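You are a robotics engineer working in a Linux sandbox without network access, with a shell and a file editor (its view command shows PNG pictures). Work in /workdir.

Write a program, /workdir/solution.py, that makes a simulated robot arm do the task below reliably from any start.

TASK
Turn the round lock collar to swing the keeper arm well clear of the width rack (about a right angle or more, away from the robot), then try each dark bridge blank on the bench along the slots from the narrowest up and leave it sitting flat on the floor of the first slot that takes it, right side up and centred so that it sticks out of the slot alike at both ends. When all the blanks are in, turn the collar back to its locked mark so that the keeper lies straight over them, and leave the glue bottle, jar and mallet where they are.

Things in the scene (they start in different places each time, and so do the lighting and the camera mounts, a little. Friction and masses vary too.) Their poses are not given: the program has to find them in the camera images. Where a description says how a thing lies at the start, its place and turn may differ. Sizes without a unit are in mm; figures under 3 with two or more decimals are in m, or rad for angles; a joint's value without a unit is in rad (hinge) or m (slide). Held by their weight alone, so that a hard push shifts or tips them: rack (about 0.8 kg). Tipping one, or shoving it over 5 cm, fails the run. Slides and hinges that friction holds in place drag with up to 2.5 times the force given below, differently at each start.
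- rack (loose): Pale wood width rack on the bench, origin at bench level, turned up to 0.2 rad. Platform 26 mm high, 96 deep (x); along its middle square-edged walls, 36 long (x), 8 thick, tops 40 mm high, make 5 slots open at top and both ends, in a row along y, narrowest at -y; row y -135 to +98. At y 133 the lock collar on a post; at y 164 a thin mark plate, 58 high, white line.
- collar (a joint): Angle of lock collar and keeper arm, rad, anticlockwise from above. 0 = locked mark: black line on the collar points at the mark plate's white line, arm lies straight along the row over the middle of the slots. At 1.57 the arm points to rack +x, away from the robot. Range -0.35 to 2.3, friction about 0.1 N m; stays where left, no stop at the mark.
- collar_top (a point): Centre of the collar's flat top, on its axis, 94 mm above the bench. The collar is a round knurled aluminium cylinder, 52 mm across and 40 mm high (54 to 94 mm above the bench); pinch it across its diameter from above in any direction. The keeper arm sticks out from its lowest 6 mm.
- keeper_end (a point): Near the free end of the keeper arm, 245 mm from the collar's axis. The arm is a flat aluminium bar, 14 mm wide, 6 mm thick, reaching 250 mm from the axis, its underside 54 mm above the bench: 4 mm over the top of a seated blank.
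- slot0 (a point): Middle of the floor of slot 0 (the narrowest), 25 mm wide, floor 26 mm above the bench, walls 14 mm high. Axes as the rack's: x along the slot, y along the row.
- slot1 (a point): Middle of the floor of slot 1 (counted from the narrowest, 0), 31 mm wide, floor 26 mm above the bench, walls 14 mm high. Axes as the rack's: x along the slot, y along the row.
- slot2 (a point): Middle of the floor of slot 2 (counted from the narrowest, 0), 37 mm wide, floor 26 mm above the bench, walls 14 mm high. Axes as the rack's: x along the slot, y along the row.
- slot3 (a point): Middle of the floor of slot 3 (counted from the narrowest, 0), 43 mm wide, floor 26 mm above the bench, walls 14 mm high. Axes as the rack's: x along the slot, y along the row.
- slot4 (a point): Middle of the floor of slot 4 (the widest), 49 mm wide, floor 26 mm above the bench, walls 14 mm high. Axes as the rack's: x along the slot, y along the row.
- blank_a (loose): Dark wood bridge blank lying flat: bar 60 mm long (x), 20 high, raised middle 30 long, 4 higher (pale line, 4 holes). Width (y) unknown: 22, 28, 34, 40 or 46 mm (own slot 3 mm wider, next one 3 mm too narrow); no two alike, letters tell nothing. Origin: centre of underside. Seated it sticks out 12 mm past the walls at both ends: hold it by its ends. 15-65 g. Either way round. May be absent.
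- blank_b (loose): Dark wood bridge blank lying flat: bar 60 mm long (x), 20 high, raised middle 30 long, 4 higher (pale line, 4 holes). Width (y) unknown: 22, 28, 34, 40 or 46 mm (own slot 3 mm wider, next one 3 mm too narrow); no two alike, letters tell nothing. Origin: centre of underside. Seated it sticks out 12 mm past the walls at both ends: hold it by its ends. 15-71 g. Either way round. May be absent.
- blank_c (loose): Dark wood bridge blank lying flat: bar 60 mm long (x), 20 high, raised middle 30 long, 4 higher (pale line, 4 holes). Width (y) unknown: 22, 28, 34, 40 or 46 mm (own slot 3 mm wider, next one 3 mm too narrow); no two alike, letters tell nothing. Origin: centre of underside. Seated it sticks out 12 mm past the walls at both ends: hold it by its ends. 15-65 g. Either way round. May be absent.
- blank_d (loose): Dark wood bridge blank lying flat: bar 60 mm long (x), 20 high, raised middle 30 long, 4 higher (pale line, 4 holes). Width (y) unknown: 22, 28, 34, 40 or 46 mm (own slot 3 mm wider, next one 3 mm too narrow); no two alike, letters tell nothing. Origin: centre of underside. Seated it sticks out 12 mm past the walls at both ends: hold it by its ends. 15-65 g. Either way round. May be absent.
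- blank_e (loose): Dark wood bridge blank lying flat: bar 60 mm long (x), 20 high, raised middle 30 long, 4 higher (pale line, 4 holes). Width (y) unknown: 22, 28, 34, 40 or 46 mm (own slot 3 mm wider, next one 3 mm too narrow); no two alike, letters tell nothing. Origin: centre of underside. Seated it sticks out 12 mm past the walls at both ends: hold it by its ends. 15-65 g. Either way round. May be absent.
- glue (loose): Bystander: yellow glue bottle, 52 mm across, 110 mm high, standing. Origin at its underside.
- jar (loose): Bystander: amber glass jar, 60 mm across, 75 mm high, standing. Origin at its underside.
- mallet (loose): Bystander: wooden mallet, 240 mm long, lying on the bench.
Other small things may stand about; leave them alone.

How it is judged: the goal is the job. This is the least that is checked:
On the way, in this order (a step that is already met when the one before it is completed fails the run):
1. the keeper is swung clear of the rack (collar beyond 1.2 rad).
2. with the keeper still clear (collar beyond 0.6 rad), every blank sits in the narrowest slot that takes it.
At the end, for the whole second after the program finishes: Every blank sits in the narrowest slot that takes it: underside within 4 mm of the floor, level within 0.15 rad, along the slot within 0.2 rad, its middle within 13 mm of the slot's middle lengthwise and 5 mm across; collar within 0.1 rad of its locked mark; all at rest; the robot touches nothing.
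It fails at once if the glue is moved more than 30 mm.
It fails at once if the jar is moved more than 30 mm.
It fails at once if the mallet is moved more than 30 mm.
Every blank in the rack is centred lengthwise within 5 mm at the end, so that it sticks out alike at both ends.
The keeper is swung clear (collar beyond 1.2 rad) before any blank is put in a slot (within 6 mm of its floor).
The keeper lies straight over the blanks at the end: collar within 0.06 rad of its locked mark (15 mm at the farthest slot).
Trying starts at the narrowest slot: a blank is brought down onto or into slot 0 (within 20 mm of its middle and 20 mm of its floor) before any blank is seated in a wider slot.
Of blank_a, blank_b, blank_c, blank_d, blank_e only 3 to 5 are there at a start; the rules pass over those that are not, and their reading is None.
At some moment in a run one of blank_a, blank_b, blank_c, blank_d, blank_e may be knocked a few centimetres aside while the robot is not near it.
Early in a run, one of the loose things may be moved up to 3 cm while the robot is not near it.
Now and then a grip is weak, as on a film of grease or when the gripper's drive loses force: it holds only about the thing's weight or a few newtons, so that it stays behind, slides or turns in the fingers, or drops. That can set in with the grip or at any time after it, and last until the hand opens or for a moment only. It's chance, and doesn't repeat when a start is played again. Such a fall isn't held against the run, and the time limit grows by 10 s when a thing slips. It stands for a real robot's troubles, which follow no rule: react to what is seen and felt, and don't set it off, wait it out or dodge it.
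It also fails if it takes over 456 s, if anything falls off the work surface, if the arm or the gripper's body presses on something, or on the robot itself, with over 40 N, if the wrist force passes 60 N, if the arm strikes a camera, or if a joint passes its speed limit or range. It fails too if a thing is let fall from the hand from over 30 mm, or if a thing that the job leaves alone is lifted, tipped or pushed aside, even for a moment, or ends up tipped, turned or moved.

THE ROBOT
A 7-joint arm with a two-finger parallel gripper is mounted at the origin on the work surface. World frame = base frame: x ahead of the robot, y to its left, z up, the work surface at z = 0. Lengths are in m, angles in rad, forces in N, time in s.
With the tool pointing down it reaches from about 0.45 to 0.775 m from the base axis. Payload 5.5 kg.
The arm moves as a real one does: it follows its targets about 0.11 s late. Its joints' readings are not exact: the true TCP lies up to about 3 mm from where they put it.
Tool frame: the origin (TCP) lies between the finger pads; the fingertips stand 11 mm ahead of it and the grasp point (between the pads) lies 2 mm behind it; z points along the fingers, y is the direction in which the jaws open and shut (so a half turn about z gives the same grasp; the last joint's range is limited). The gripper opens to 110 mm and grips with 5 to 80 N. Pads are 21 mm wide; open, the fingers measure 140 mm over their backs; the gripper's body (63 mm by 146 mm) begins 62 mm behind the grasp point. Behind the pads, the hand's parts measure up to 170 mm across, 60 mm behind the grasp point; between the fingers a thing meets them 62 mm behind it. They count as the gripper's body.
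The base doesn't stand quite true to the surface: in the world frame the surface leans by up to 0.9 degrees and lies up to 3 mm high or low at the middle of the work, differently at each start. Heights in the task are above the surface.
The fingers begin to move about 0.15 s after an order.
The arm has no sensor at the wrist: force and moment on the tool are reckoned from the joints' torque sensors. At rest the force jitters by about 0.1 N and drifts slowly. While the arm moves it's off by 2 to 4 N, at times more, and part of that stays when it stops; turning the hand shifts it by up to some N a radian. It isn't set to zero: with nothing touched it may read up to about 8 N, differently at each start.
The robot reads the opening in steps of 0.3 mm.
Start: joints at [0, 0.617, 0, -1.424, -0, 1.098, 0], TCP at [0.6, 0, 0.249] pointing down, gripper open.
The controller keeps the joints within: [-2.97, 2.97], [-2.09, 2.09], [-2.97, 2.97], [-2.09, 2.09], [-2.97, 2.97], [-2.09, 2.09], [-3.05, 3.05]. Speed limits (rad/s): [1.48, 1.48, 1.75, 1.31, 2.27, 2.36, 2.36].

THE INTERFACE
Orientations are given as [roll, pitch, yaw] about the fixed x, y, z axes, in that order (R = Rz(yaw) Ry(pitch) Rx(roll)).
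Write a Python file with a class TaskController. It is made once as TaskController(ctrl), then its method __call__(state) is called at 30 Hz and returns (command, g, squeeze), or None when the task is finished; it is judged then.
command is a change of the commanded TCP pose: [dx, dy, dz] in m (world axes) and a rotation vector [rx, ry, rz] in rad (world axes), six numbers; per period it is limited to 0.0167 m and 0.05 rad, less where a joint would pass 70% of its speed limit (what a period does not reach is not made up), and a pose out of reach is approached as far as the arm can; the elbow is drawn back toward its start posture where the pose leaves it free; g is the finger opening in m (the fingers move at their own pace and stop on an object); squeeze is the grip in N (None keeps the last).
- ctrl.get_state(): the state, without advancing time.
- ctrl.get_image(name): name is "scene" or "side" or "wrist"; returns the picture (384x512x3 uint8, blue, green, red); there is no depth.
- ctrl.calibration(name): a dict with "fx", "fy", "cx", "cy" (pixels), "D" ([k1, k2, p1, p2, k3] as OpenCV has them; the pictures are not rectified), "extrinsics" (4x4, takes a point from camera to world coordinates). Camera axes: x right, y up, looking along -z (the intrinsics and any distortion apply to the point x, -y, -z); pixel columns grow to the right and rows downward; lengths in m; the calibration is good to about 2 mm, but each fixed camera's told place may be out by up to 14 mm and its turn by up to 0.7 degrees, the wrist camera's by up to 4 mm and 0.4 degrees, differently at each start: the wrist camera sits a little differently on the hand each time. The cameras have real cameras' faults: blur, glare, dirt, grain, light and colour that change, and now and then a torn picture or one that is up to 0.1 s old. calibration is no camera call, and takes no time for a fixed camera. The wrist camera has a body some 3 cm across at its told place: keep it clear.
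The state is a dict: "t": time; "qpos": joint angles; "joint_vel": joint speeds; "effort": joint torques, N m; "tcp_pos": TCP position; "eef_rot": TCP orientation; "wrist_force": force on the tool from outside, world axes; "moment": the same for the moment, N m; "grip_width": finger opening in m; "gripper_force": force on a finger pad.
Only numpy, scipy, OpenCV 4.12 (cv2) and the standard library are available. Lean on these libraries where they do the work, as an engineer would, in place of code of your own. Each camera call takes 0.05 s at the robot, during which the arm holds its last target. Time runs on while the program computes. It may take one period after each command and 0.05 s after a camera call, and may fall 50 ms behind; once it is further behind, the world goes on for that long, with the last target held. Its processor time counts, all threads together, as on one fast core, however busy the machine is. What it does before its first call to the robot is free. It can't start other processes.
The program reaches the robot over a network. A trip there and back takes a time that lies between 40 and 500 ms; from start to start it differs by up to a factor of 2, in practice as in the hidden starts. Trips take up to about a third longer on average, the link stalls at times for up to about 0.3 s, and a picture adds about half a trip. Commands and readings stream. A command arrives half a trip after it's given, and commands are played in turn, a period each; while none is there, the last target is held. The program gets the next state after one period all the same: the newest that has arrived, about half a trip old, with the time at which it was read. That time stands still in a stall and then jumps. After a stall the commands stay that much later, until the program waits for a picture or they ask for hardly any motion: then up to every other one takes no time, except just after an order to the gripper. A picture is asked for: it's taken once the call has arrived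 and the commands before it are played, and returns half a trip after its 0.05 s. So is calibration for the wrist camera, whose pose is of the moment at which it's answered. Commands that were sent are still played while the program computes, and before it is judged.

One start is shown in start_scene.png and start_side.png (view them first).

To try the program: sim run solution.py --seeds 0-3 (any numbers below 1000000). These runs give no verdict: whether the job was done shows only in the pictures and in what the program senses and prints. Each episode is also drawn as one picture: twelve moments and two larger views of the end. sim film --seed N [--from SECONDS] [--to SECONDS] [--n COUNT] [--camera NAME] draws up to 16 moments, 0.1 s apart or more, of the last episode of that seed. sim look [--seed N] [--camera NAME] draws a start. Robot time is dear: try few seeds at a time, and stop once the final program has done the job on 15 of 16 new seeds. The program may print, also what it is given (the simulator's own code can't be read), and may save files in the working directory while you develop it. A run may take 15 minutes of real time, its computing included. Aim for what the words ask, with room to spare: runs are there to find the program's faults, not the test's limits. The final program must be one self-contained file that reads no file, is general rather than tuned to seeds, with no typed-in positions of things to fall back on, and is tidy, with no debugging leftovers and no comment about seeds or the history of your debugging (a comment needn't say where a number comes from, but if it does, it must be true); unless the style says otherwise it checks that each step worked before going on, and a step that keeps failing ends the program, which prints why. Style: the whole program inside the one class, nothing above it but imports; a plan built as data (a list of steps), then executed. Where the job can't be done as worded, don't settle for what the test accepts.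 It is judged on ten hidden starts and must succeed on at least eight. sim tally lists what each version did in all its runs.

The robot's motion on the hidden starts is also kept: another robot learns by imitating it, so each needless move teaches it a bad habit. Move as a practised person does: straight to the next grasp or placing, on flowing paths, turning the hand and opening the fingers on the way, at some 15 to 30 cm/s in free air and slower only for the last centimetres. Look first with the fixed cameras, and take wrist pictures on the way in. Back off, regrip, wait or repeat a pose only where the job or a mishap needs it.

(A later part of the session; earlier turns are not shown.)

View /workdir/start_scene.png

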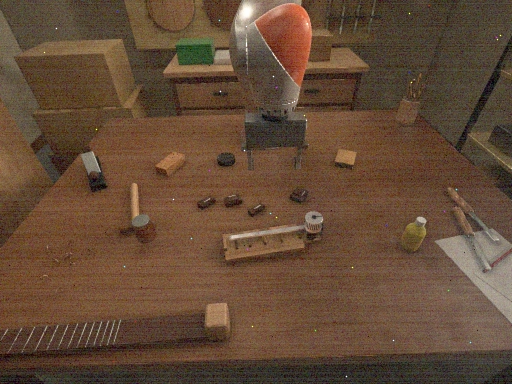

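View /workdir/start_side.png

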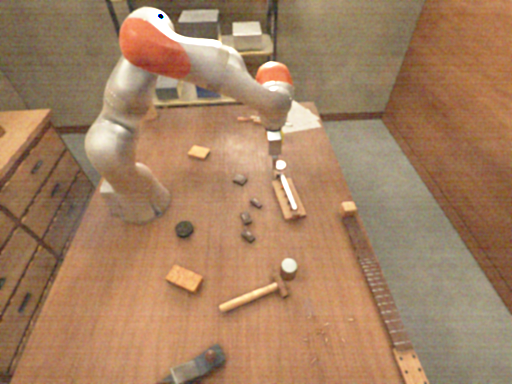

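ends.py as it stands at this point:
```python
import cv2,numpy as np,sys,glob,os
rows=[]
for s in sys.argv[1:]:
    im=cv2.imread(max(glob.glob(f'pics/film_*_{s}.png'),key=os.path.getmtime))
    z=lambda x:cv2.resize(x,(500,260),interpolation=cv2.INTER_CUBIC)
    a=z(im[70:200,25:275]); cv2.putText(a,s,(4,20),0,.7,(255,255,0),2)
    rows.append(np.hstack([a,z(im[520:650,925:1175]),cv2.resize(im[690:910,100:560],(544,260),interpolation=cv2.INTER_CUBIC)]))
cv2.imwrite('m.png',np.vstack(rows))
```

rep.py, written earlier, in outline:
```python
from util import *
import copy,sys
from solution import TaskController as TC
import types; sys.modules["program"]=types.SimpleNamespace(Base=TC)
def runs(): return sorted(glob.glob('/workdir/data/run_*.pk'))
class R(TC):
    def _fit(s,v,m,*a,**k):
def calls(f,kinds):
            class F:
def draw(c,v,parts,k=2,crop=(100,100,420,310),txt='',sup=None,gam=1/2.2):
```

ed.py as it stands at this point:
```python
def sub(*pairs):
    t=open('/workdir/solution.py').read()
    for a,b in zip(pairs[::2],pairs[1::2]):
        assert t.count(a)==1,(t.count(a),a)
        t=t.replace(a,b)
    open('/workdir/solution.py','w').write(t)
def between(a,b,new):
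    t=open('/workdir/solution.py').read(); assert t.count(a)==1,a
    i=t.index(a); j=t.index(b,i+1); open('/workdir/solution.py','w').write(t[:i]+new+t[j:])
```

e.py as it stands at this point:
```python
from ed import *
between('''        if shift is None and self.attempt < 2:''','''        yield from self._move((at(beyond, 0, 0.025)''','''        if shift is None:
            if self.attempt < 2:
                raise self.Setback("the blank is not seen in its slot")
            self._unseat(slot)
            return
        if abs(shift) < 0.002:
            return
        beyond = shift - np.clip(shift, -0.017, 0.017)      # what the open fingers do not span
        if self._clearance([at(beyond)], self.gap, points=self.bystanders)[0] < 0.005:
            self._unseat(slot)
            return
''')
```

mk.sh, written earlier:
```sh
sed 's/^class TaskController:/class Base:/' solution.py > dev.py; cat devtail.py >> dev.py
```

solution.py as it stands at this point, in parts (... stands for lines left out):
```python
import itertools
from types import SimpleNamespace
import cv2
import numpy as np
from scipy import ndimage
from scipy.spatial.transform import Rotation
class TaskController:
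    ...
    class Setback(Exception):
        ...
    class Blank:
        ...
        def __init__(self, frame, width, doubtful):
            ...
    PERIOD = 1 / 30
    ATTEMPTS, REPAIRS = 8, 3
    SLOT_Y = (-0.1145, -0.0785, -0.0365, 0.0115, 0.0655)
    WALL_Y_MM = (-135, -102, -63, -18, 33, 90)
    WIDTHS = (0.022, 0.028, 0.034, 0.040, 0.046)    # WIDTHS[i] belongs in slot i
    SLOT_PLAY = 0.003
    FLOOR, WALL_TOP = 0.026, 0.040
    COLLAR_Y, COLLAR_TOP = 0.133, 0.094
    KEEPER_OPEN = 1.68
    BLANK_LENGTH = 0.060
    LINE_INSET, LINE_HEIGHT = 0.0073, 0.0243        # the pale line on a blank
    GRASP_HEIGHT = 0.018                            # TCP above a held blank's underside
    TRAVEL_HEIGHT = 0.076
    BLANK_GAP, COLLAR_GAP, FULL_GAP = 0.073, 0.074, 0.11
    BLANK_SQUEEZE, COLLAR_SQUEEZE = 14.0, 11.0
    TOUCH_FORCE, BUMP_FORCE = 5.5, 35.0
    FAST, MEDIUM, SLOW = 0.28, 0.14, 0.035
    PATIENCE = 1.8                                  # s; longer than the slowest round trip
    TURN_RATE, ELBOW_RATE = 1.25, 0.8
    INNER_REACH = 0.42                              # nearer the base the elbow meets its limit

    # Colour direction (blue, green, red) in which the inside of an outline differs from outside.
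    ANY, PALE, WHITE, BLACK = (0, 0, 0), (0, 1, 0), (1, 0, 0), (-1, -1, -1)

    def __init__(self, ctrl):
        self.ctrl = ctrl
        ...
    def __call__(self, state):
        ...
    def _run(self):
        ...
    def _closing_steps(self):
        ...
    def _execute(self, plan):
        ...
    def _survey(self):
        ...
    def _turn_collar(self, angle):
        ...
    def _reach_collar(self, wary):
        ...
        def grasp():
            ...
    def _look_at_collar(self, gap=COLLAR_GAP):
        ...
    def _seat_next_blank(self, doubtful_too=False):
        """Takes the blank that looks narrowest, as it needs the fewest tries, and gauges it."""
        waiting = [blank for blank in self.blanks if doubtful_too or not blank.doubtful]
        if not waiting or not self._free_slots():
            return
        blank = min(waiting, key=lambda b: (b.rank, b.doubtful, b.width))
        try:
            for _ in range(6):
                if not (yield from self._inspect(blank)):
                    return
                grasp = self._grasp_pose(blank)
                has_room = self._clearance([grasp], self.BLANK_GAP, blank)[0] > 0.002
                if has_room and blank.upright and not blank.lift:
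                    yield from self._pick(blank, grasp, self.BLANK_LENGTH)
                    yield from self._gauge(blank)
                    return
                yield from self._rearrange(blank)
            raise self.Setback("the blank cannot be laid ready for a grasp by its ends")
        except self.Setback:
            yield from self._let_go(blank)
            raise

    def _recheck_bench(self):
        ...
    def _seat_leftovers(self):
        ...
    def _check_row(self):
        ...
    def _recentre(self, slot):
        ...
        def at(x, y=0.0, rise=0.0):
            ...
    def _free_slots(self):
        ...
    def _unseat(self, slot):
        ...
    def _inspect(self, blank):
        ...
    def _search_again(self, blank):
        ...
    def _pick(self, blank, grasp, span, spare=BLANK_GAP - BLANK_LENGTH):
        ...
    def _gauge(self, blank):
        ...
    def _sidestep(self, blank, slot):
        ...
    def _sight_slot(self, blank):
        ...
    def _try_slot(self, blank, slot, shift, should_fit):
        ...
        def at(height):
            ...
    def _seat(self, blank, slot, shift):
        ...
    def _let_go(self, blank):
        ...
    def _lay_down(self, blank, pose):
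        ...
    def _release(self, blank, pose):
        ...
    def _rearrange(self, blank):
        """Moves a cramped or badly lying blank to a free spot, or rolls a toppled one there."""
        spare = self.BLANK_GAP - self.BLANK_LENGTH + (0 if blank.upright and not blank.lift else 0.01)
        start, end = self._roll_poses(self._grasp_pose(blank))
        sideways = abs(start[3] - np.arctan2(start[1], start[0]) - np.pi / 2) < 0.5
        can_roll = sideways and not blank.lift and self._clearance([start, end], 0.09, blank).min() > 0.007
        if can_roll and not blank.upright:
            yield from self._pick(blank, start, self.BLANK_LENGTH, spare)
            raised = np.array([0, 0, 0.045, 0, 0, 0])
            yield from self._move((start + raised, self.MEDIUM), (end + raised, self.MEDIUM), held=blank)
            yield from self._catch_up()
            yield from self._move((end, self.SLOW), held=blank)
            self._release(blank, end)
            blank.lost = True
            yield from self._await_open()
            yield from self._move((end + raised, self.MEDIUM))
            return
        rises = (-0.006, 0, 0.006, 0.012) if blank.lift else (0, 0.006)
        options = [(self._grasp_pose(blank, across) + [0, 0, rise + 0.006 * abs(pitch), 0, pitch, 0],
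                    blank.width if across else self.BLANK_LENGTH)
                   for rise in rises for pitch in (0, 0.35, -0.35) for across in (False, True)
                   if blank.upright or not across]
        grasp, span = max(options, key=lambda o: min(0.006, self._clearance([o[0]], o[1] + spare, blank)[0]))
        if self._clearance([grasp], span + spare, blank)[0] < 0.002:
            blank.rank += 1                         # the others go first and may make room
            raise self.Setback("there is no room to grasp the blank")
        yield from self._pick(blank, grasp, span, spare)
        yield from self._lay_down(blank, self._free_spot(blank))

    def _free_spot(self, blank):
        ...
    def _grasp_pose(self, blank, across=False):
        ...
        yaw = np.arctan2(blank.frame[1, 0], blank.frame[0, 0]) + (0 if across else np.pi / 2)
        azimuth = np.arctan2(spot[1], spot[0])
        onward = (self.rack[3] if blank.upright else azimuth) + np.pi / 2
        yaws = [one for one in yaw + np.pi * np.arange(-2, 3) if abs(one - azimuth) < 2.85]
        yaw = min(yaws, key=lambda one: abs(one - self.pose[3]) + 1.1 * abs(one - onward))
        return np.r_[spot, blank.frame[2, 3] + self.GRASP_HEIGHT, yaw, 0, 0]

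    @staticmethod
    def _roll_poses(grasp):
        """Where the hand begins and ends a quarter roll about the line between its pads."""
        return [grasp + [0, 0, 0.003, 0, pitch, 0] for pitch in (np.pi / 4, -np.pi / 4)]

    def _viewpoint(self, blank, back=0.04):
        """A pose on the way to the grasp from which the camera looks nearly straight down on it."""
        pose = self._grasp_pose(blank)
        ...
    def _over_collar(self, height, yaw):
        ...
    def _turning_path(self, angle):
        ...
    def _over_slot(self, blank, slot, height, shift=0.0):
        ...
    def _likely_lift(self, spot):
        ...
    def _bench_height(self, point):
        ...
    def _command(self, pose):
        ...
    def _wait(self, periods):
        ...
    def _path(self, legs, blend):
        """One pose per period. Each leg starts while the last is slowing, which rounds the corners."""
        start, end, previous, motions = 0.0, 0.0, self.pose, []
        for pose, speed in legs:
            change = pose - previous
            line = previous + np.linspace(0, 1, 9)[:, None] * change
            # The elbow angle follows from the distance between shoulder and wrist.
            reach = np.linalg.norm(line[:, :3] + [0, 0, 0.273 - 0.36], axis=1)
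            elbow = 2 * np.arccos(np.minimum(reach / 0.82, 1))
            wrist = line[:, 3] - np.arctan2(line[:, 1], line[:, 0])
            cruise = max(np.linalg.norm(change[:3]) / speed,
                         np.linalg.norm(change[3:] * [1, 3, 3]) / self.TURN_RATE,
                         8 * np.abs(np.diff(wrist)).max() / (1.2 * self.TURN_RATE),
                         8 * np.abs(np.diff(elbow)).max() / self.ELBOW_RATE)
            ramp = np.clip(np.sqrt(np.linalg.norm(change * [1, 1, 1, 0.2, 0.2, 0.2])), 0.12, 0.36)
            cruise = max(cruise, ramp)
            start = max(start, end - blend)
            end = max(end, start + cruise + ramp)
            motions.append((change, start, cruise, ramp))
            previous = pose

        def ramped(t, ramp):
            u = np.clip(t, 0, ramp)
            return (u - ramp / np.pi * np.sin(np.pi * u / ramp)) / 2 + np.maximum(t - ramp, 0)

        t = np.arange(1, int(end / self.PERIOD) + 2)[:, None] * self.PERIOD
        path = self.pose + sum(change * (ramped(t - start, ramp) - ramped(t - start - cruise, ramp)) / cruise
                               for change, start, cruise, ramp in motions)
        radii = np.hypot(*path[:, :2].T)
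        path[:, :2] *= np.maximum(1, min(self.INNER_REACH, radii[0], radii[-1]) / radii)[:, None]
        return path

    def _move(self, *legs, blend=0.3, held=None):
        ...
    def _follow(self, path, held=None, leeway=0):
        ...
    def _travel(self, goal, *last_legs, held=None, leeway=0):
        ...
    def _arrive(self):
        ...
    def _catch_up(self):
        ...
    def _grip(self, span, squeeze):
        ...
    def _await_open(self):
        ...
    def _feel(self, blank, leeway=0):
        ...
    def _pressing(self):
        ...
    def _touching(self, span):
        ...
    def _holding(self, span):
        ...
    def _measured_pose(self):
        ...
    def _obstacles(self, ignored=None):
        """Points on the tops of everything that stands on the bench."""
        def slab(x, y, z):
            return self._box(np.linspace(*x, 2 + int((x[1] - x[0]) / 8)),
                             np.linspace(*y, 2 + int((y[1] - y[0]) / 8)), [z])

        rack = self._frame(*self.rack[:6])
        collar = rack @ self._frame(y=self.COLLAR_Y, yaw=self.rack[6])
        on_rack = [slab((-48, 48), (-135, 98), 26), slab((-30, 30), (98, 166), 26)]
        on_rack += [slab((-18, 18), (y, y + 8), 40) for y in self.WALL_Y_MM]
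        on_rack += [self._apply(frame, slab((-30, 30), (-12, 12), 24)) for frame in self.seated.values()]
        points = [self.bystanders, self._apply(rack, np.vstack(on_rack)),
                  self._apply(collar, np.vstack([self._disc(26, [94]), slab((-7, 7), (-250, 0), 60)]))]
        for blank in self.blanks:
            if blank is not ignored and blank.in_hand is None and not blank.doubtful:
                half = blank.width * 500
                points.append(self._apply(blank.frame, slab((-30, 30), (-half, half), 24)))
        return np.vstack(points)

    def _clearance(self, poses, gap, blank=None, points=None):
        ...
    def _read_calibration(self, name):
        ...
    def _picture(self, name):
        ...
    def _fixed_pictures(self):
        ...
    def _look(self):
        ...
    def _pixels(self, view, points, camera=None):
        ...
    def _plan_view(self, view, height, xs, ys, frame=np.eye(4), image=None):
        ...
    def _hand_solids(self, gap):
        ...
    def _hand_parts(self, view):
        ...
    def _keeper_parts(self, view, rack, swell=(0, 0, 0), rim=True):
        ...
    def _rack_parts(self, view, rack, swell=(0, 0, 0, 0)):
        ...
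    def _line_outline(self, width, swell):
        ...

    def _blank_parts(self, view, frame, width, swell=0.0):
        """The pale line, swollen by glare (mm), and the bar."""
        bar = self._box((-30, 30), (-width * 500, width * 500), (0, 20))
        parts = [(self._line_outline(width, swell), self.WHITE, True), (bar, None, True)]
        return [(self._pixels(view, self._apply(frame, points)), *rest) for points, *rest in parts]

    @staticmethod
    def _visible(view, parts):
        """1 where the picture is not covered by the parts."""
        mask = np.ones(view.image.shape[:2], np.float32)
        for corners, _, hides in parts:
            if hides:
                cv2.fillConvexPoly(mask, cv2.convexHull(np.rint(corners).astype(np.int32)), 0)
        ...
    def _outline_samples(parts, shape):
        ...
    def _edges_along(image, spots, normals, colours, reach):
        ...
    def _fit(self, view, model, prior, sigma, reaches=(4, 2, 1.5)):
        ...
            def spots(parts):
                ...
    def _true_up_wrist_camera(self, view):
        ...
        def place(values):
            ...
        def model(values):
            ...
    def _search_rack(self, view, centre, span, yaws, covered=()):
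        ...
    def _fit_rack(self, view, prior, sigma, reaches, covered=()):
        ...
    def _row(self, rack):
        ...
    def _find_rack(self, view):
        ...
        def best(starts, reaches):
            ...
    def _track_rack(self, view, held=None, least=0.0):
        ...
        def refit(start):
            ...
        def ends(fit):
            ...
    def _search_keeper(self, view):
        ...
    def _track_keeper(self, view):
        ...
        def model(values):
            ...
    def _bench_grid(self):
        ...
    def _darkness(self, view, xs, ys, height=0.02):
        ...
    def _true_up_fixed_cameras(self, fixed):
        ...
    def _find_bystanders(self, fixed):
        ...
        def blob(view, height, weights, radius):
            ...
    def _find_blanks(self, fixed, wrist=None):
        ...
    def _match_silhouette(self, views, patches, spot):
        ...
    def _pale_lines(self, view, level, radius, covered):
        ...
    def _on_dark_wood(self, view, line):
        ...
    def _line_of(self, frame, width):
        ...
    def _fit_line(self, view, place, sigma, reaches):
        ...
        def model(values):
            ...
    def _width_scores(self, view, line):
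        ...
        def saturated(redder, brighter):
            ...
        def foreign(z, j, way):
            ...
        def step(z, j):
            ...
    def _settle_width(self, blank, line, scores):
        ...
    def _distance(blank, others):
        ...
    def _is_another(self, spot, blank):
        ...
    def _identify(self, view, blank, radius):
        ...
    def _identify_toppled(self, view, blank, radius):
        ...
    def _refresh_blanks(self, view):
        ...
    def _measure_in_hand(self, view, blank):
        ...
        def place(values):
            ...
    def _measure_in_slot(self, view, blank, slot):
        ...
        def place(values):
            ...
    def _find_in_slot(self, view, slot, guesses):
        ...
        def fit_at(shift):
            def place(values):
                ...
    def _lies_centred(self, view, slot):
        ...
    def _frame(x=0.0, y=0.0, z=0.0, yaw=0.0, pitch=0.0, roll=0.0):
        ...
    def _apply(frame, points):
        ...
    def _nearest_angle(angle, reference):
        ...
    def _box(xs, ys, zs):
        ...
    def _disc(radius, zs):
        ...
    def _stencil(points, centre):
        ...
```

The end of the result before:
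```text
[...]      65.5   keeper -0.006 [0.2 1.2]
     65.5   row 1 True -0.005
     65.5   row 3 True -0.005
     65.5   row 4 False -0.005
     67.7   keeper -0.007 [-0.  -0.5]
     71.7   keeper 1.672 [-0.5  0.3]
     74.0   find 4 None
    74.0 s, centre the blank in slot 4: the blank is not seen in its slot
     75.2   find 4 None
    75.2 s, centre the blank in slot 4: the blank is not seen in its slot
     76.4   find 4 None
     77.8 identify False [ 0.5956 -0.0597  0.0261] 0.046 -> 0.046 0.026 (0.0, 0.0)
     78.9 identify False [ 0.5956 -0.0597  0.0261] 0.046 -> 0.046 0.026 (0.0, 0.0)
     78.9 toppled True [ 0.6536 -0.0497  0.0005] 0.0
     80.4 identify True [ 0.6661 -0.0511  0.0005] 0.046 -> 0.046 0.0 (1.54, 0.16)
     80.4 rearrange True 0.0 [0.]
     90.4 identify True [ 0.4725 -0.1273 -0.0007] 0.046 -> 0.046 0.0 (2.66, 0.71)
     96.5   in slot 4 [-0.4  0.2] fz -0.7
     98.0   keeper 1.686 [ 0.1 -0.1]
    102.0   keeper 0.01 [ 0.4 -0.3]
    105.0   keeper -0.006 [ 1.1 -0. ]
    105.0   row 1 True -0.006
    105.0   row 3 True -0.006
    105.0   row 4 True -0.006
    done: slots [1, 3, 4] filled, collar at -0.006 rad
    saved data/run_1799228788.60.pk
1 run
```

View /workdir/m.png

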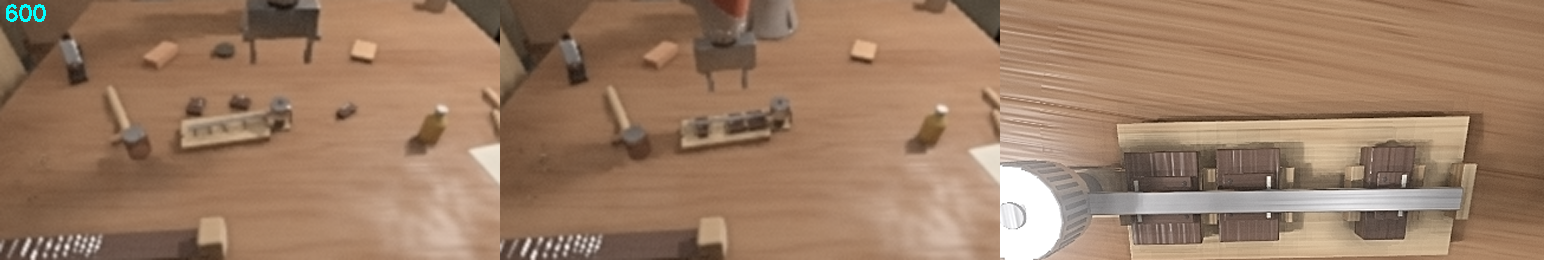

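```bash
cd /workdir && python3 -m pyflakes solution.py; awk 'length>110{print FILENAME": "FNR}' solution.py; grep -n "dbg\|seed" solution.py; md5sum solution.py; sim run solution.py --seeds 800-803 | grep -v drawn; python3 ends.py 800 801 802 803
```

View /workdir/m.png

```text
ab2e6d68569c4b61724955990810efeb  solution.py
seed 800: ran (80.11 s, 1.75 s of it while the program computed)
  peaks (forces smoothed over 0.04 s; joint_speed as a share of its limit): {'wrist_N': 25.88, 'joint_speed': 0.56}
  printed:
    25.4 s, seat blank 2: the grip has gone weak
    40.8 s, seat blank 3: the grip has gone weak
    done: slots [1, 2, 3, 4] filled, collar at -0.014 rad
seed 801: ran (56.7 s, 1.87 s of it while the program computed)
  peaks (forces smoothed over 0.04 s; joint_speed as a share of its limit): {'wrist_N': 27.71, 'joint_speed': 0.59}
  printed:
    done: slots [0, 2, 4] filled, collar at -0.008 rad
seed 802: ran (94.87 s, 2.23 s of it while the program computed)
  peaks (forces smoothed over 0.04 s; joint_speed as a share of its limit): {'wrist_N': 21.17, 'joint_speed': 0.56}
  printed:
    36.2 s, seat blank 3: the grip has gone weak
    72.2 s, withdraw and check the row: blanks off centre in slots [3]
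    done: slots [0, 1, 2, 3, 4] filled, collar at -0.013 rad
seed 803: ran (84.47 s, 2.23 s of it while the program computed)
  peaks (forces smoothed over 0.04 s; joint_speed as a share of its limit): {'wrist_N': 24.55, 'joint_speed': 0.56}
  printed:
    25.2 s, seat blank 2: the grip has gone weak
    64.5 s, withdraw and check the row: blanks off centre in slots [3]
    done: slots [1, 2, 3, 4] filled, collar at -0.014 rad
4 run
```

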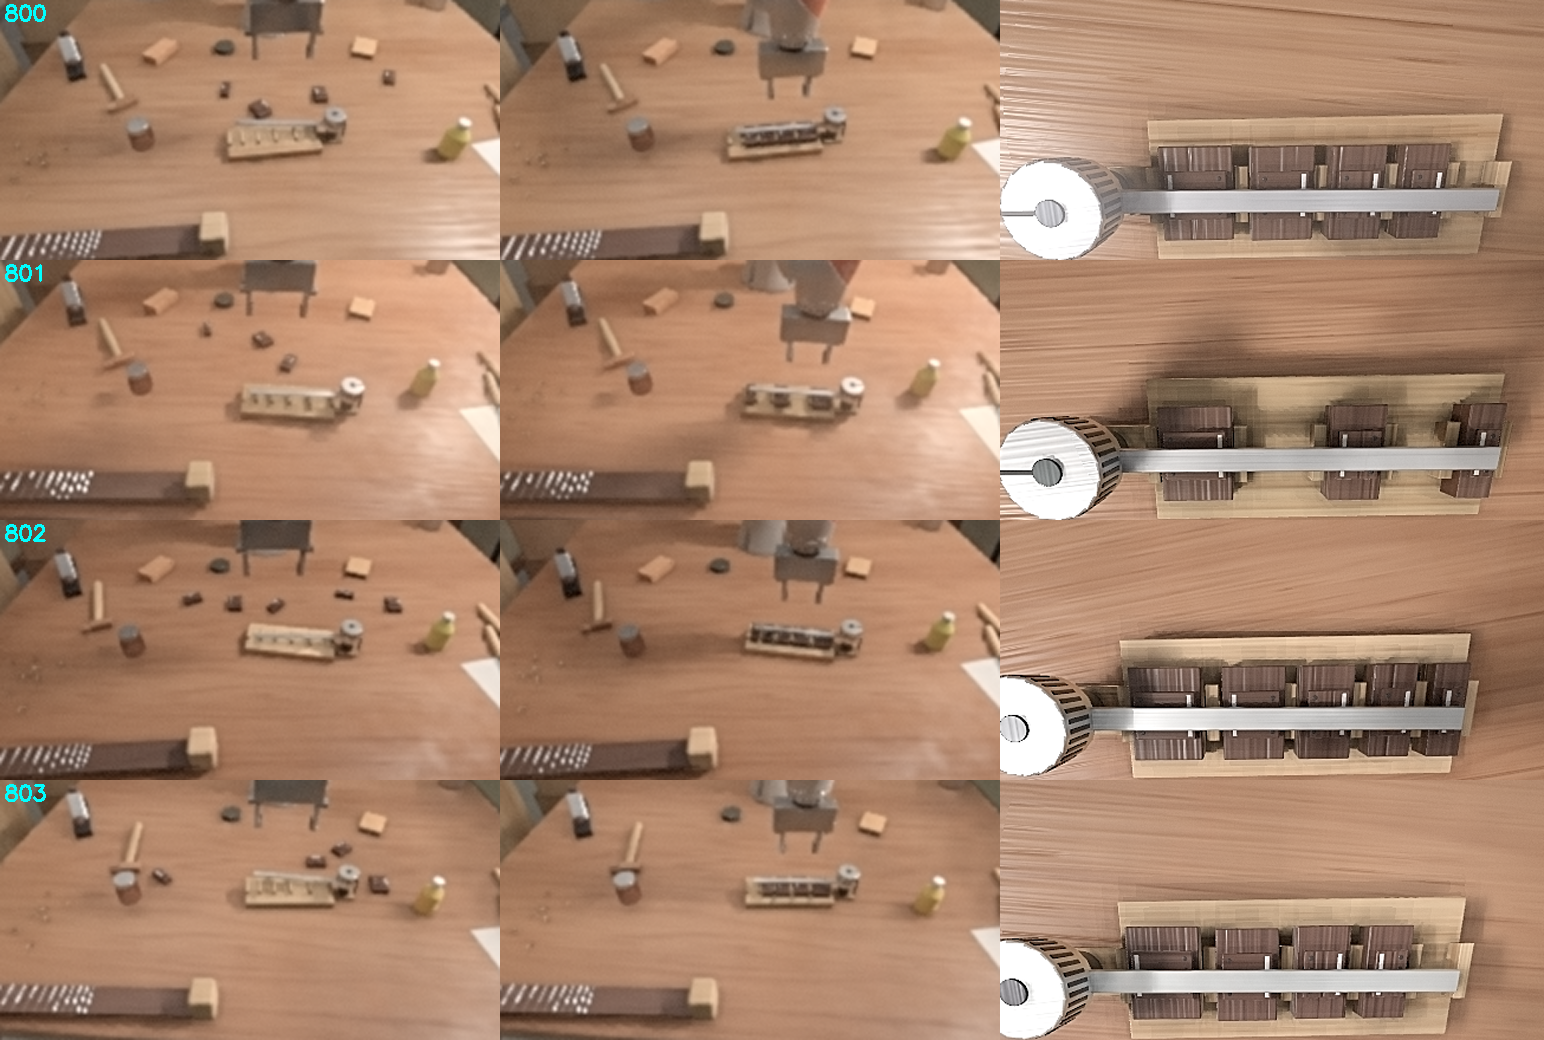

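```bash
cd /workdir && cat > chk.sh <<'E'
# usage: chk.sh seed:time ...
n=0; for a in "$@"; do sim film --seed ${a%:*} --from ${a#*:} --to ${a#*:} --n 1 --camera wrist >/dev/null; n=$((n+1)); done
python3 - <<P
import cv2,glob,os,numpy as np
fs=sorted(glob.glob('pics/part_*.png'),key=os.path.getmtime)[-$n:]
cv2.imwrite('k.png',np.hstack([cv2.imread(f)[20:260,80:560] for f in fs]))
P
E
sh chk.sh 802:72.1 803:64.4; sim run solution.py --seeds 804-807 | grep -v drawn; python3 ends.py 804 805 806 807
```

View /workdir/k.png

View /workdir/m.png

```text
seed 804: ran (54.83 s, 1.74 s of it while the program computed)
  peaks (forces smoothed over 0.04 s; joint_speed as a share of its limit): {'wrist_N': 22.85, 'joint_speed': 0.56}
  printed:
    done: slots [0, 1, 2, 3] filled, collar at -0.013 rad
seed 805: stopped at 31.78 s: the force at the wrist passed 60 N (31.78 s, 1.41 s of it while the program computed)
  peaks (forces smoothed over 0.04 s; joint_speed as a share of its limit): {'wrist_N': 60.7, 'joint_speed': 0.49}
  printed:
    26.6 s, seat blank 3: there is no room to grasp the blank
seed 806: ran (55.06 s, 1.68 s of it while the program computed)
  peaks (forces smoothed over 0.04 s; joint_speed as a share of its limit): {'wrist_N': 25.5, 'joint_speed': 0.56}
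  printed:
    done: slots [1, 2, 3] filled, collar at 0.007 rad
seed 807: ran (67.73 s, 1.8 s of it while the program computed)
  peaks (forces smoothed over 0.04 s; joint_speed as a share of its limit): {'wrist_N': 23.7, 'joint_speed': 0.56}
  printed:
    done: slots [0, 2, 3, 4] filled, collar at -0.016 rad
4 run
```

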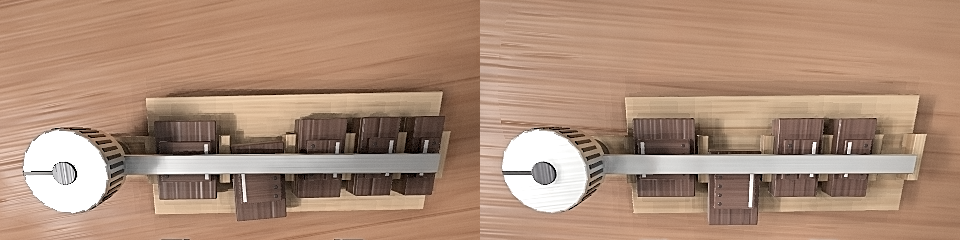

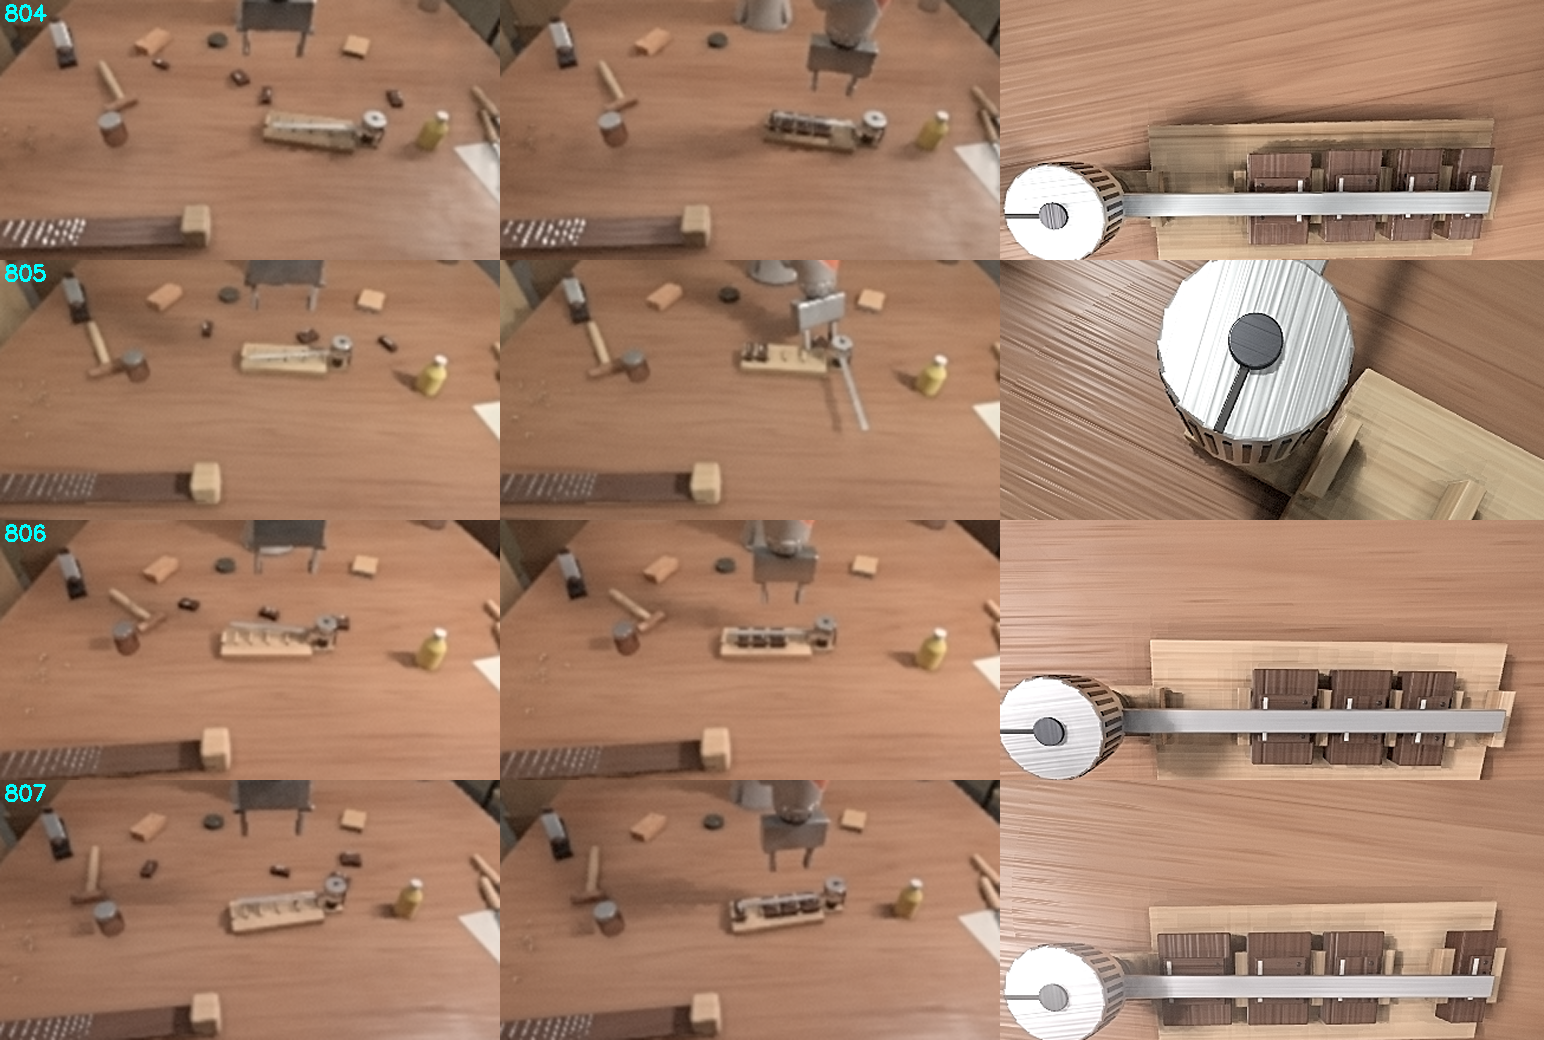

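```bash
cd /workdir && sim film --seed 805 --from 24 --to 31.78 --n 16 --camera wrist; sim film --seed 805 --from 30.4 --to 31.78 --n 8 --camera side; cat > stop.py <<'E'
Dev=TaskController
class TaskController(Dev):
    def _pick(s,b,grasp,span,*a):
        s.p('pick',grasp,span,a,'from',s.pose)
        if len(s.seated)==2:
            s.snap('pick',b,grasp,span); s.program=iter([]); yield s._command(s.pose)
        yield from super()._pick(b,grasp,span,*a)
E
mv data/run_*.pk r4/; cat dev.py stop.py > off.py; sim run off.py --seeds 805 | grep -v "drawn\|in hand\|try"; ls -t pics | head -3
```

```text
picture: /workdir/pics/part_28_805.png
picture: /workdir/pics/part_29_805.png
seed 805: ran (29.33 s, 1.35 s of it while the program computed)
  peaks (forces smoothed over 0.04 s; joint_speed as a share of its limit): {'wrist_N': 20.6, 'joint_speed': 0.48}
  printed:
      4.2   rack d [-0.9  1.  -0.4  2.9 -0.1  0.1 -0.6] abs [-2.  -5.5  0.2] 0.78
      4.2   keeper 0.172 [-0.2 -0.7]
      5.6   rack d [ 0.3  0.5 -0.3 -0.6 -0.2  0.1 -1.2] abs [-2.3 -5.7  0.3] 0.73
      5.6   keeper 0.174 [-0.2 -0.6]
      8.7   keeper 1.678 [-1.   0.5]
     11.1 identify True [ 0.4531  0.3353 -0.0027] 0.022 -> 0.022 0.0 (2.19, 0.85)
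     11.1 pick [0.4531 0.3353 0.0153 2.055  0.     0.    ] 0.06 () from [0.4761 0.2971 0.0739 2.0477 0.     0.    ]
     15.0   rack d [ 1.8 -1.2 -1.  -4.2  0.4 -0.5  0. ] abs [-3.2 -5.2 -0.1] 0.72
     17.5   in slot 0 [ 0.1 -0.8] fz -0.1
     19.4 identify True [ 0.4041 -0.2218 -0.0038] 0.028 -> 0.028 0.0 (1.13, 0.23)
     19.4 pick [ 0.4041 -0.2218  0.0142  1.5542  0.      0.    ] 0.06 () from [ 0.406  -0.266   0.0738  1.5708  0.      0.    ]
     22.6   rack d [-0.4  0.8  0.2  0.1  0.3  0.   0. ] abs [-3.1 -5.  -0.1] 0.85
     24.7   in slot 1 [-0. -0.] fz 0.9
     26.7 identify True [ 0.4643  0.1216 -0.0036] 0.04 -> 0.04 0.0 (1.36, 0.37)
     26.7 rearrange True 0.0 [0.]
    26.7 s, seat blank 3: there is no room to grasp the blank
     27.7 identify True [ 0.4615  0.1207 -0.0035] 0.04 -> 0.034 0.0 (1.15, 0.05)
     27.7 rearrange True 0.0 [0.0018]
     27.7 pick [ 0.4615  0.1207  0.0166  0.4556 -0.35    0.    ] 0.06 (0.012999999999999998,) from [0.4285 0.1039 0.0724 0.4582 0.     0.    ]
    saved data/run_1799229047.75.pk
1 run
film_158_805.png
part_29_805.png
part_28_805.png
```

View /workdir/pics/part_28_805.png

View /workdir/pics/part_29_805.png

```bash
cd /workdir && md5sum solution.py; ls data/run*; cat > t64.py <<'E'
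from rep import *
ims=[]
for c,v,what,a,t in calls(sys.argv[1],('identify','pick')):
    if t<26: continue
    if what=='identify':
        b,r=a; c._identify(v,b,r)
        ims.append(draw(c,v,c._hand_parts(v)+c._blank_parts(v,b.frame,b.width)+c._rack_parts(v,c.rack),k=2,crop=(100,0,460,300),txt='%.1f %.3f'%(t,b.width)))
        print(t,b.scores.T)
    else:
        b,g,span=a; R=np.linalg.inv(c._frame(*c.rack[:6])); print('rack',c.rack*1e3,'blank in rack',(R@b.frame)[:3,3]*1e3,'grasp',g,c._clearance([g],span+.013,b))
sheet(ims,2)
E
python3 t64.py data/run_1799229047.75.pk
```

View /workdir/m.png

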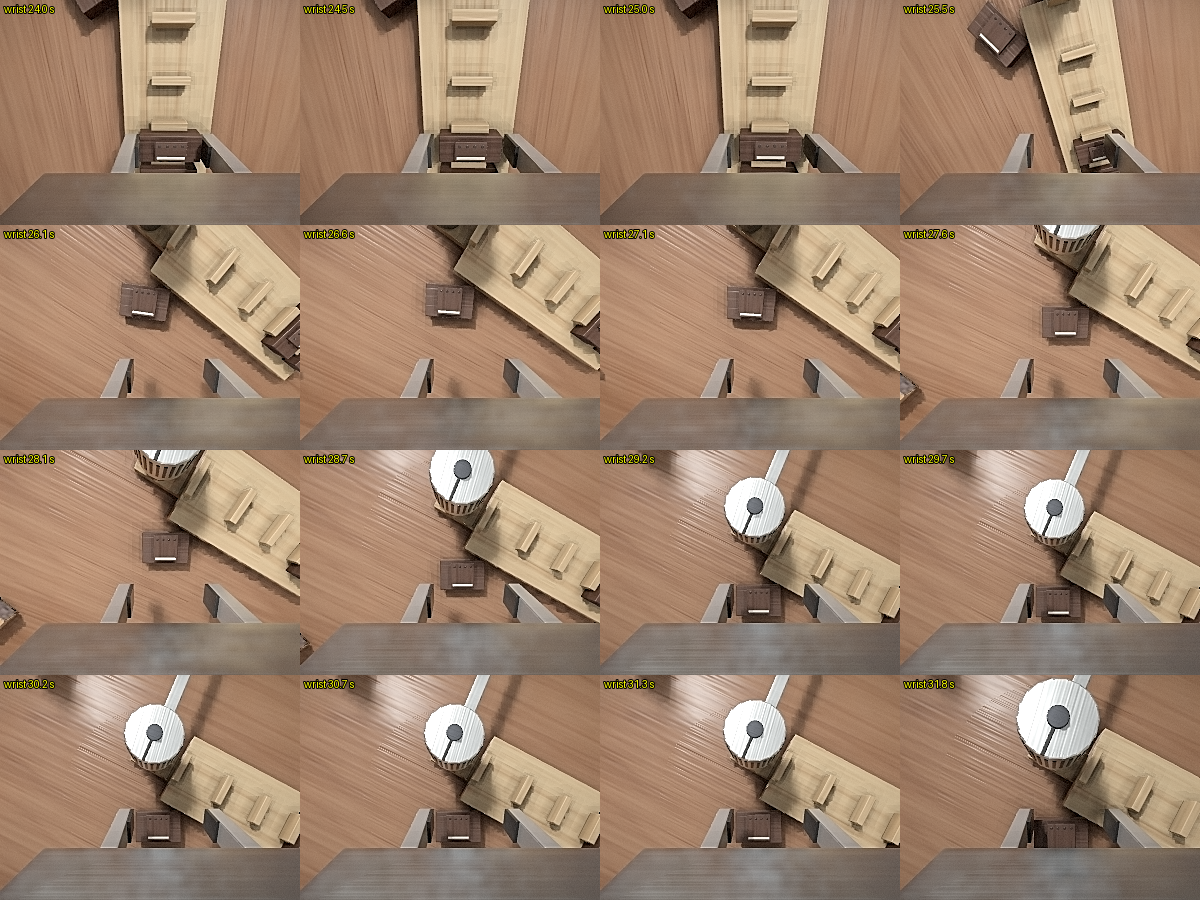

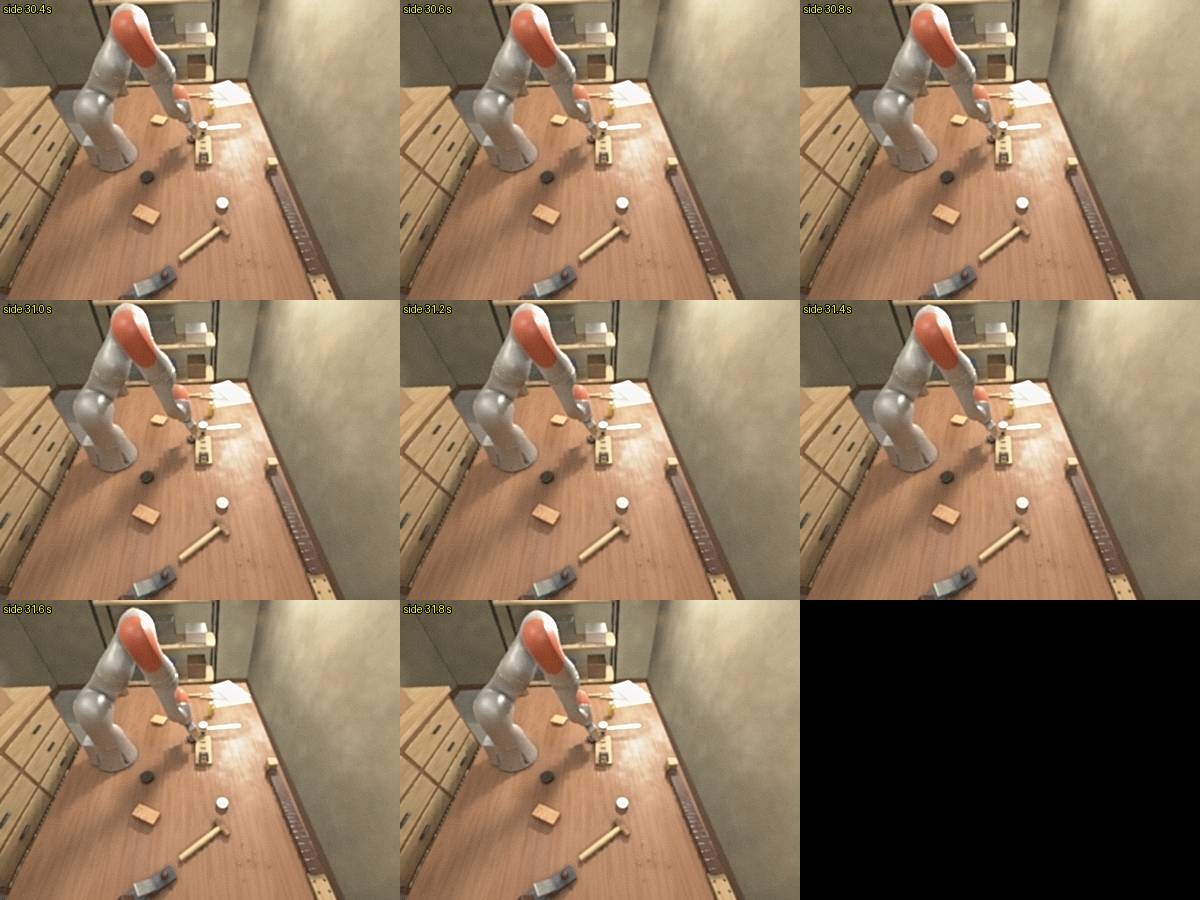

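```text
ab2e6d68569c4b61724955990810efeb  solution.py
data/run_1799229047.75.pk
26.6917 [[0.83 0.84 0.99 1.36 0.92]
 [0.55 0.41 0.18 0.18 0.18]]
27.7083 [[0.88 0.94 1.1  1.15 1.06]
 [0.88 0.22 0.2  0.19 0.19]]
rack [ 540.75   36.26   -3.05  -46.55   -4.98   -0.11 1677.86] blank in rack [-83.07  80.71   0.01] grasp [ 0.46  0.12  0.02  0.46 -0.35  0.  ] [0.]
```

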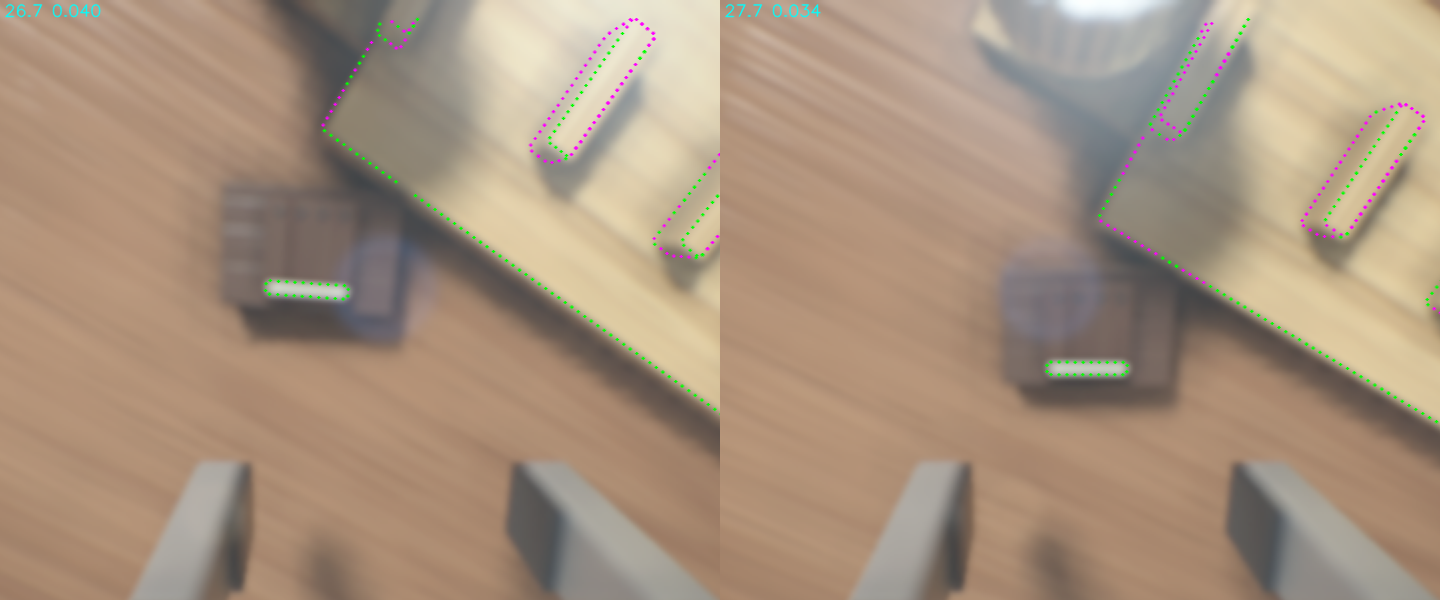

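```bash
cd /workdir && cp solution.py prev.py && cat > e.py <<'E'
from ed import *
between('''        rises = (-0.006, 0, 0.006, 0.012) if blank.lift''','''        yield from self._pick(blank, grasp, span, spare)
        yield from self._lay_down''','''        def room(option):
            return min(0.007, self._clearance([option[0]], option[1] + spare, blank)[0])

        grasp, span = max(self._other_grasps(blank), key=room)
        if room((grasp, span)) < self.LEAST_ROOM:
            blank.rank += 1                         # the others go first and may make room
            raise self.Setback("there is no room to grasp the blank")
''')
sub('''            return
        def room(option):''','''            return

        def room(option):''',
'''    @staticmethod
    def _roll_poses(grasp):''','''    def _other_grasps(self, blank):
        """Poses and spans that serve to carry the blank a short way, the plainest first."""
        rises = (-0.006, 0, 0.006, 0.012) if blank.lift else (0, 0.006)
        ways = (False, True) if blank.upright else (False,)
        shares = (0, 0.5, -0.5, 1, -1) if blank.upright else (0,)
        for pitch, rise, share, across in itertools.product((0, 0.35, -0.35), rises, shares, ways):
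            span, face = (blank.width, self.BLANK_LENGTH) if across else (self.BLANK_LENGTH, blank.width)
            grasp = self._grasp_pose(blank, across) + [0, 0, rise + 0.006 * abs(pitch), 0, pitch, 0]
            grasp[:2] += share * (face / 2 - 0.006) * np.array([np.cos(grasp[3]), np.sin(grasp[3])])
            wrist = self._apply(self._frame(*grasp), np.array([0, 0, self.WRIST_HEIGHT]))
            if not pitch or np.hypot(*wrist[:2]) > self.INNER_REACH:
                yield grasp, span

    @staticmethod
    def _roll_poses(grasp):''',
'''self.BLANK_GAP, blank)[0] > 0.002''','''self.BLANK_GAP, blank)[0] > self.LEAST_ROOM''',
'''[0, 0, 0.273 - 0.36]''','''[0, 0, self.WRIST_HEIGHT - self.SHOULDER_HEIGHT]''',
'''    INNER_REACH = 0.42  ''','''    LEAST_ROOM = 0.003                              # round the fingers at a grasp
    WRIST_HEIGHT, SHOULDER_HEIGHT = 0.273, 0.36     # above the TCP and above the base
    INNER_REACH = 0.42  ''',
'''        on_rack += [slab((-18, 18), (y, y + 8), 40)''','''        on_rack += [self._box((-48, 48), np.arange(-135, 99, 3), [26]),     # the edges, more finely
                    self._box(np.arange(-48, 49, 3), (-135, 98), [26])]
        on_rack += [slab((-18, 18), (y, y + 8), 40)''')
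E
python3 e.py; python3 -m pyflakes solution.py; awk 'length>110{print FILENAME": "FNR}' solution.py; cat > t65.py <<'E'
from rep import *
import prev
for c,v,what,a,t in calls('data/run_1799229047.75.pk',('identify',)):
    if t<26: continue
    b,r=a; c._identify(v,b,r)
    o=[(min(.007,c._clearance([g],s+.013,b)[0]),g,s) for g,s in c._other_grasps(b)]
    m=max(o,key=lambda x:x[0]); print(t,len(o),round(m[0]*1e3,1),(m[1]-c._grasp_pose(b))*1e3,m[2])
low=[];n=0
for f in sorted(glob.glob('r[34]/run*.pk')):
    try:
        for c,v,what,(b,r),t in calls(f,('identify',)):
            if r<.062 or b.lift or not c._identify(v,b,r): continue
            n+=1; k=c._clearance([c._grasp_pose(b)],.073,b)[0]
            if k<.007: low.append(round(k*1e3,1).item())
    except Exception as e: print(f,repr(e))
print(n,sorted(low))
E
python3 t65.py; sh mk.sh; sim run dev.py --seeds 805 | grep -v "drawn\|in hand\|rack d\|keeper"; python3 ends.py 805
```

View /workdir/m.png

```text
26.6917 50 7.0 [-12.56  -6.19   0.     0.     0.     0.  ] 0.06
27.7083 50 7.0 [-9.88 -4.84  0.    0.    0.    0.  ] 0.06
254 [0.0, 0.0, 2.4, 2.5, 2.5, 2.6, 6.9]
seed 805: ran (49.12 s, 1.76 s of it while the program computed)
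  peaks (forces smoothed over 0.04 s; joint_speed as a share of its limit): {'wrist_N': 27.0, 'joint_speed': 0.55}
  printed:
     11.1 identify True [ 0.4531  0.3353 -0.0027] 0.022 -> 0.022 0.0 (2.19, 0.85)
     16.4   try 0 0.0 True True [-0.5]
     17.5   in slot 0 [ 0.1 -0.8] fz -0.0
     19.5 identify True [ 0.4041 -0.2218 -0.0038] 0.028 -> 0.028 0.0 (1.12, 0.22)
     23.6   try 1 0.0 True True [0.2]
     24.7   in slot 1 [ 0.1 -0. ] fz 0.8
     26.7 identify True [ 0.4643  0.1216 -0.0036] 0.04 -> 0.04 0.0 (1.35, 0.36)
     26.7 rearrange True 0.0 [0.]
     31.5 identify True [ 0.414   0.2221 -0.0037] 0.04 -> 0.04 0.0 (1.93, 0.88)
     35.9   try 2 0.0 False False [26.1]
     37.4   try 3 0.0 True True [-0.7]
     38.5   in slot 3 [-0.1  0.4] fz 0.1
     47.5   row 0 True -0.001
     47.5   row 1 True -0.001
     47.5   row 3 True -0.001
    done: slots [0, 1, 3] filled, collar at -0.001 rad
    saved data/run_1799229941.85.pk
1 run
```

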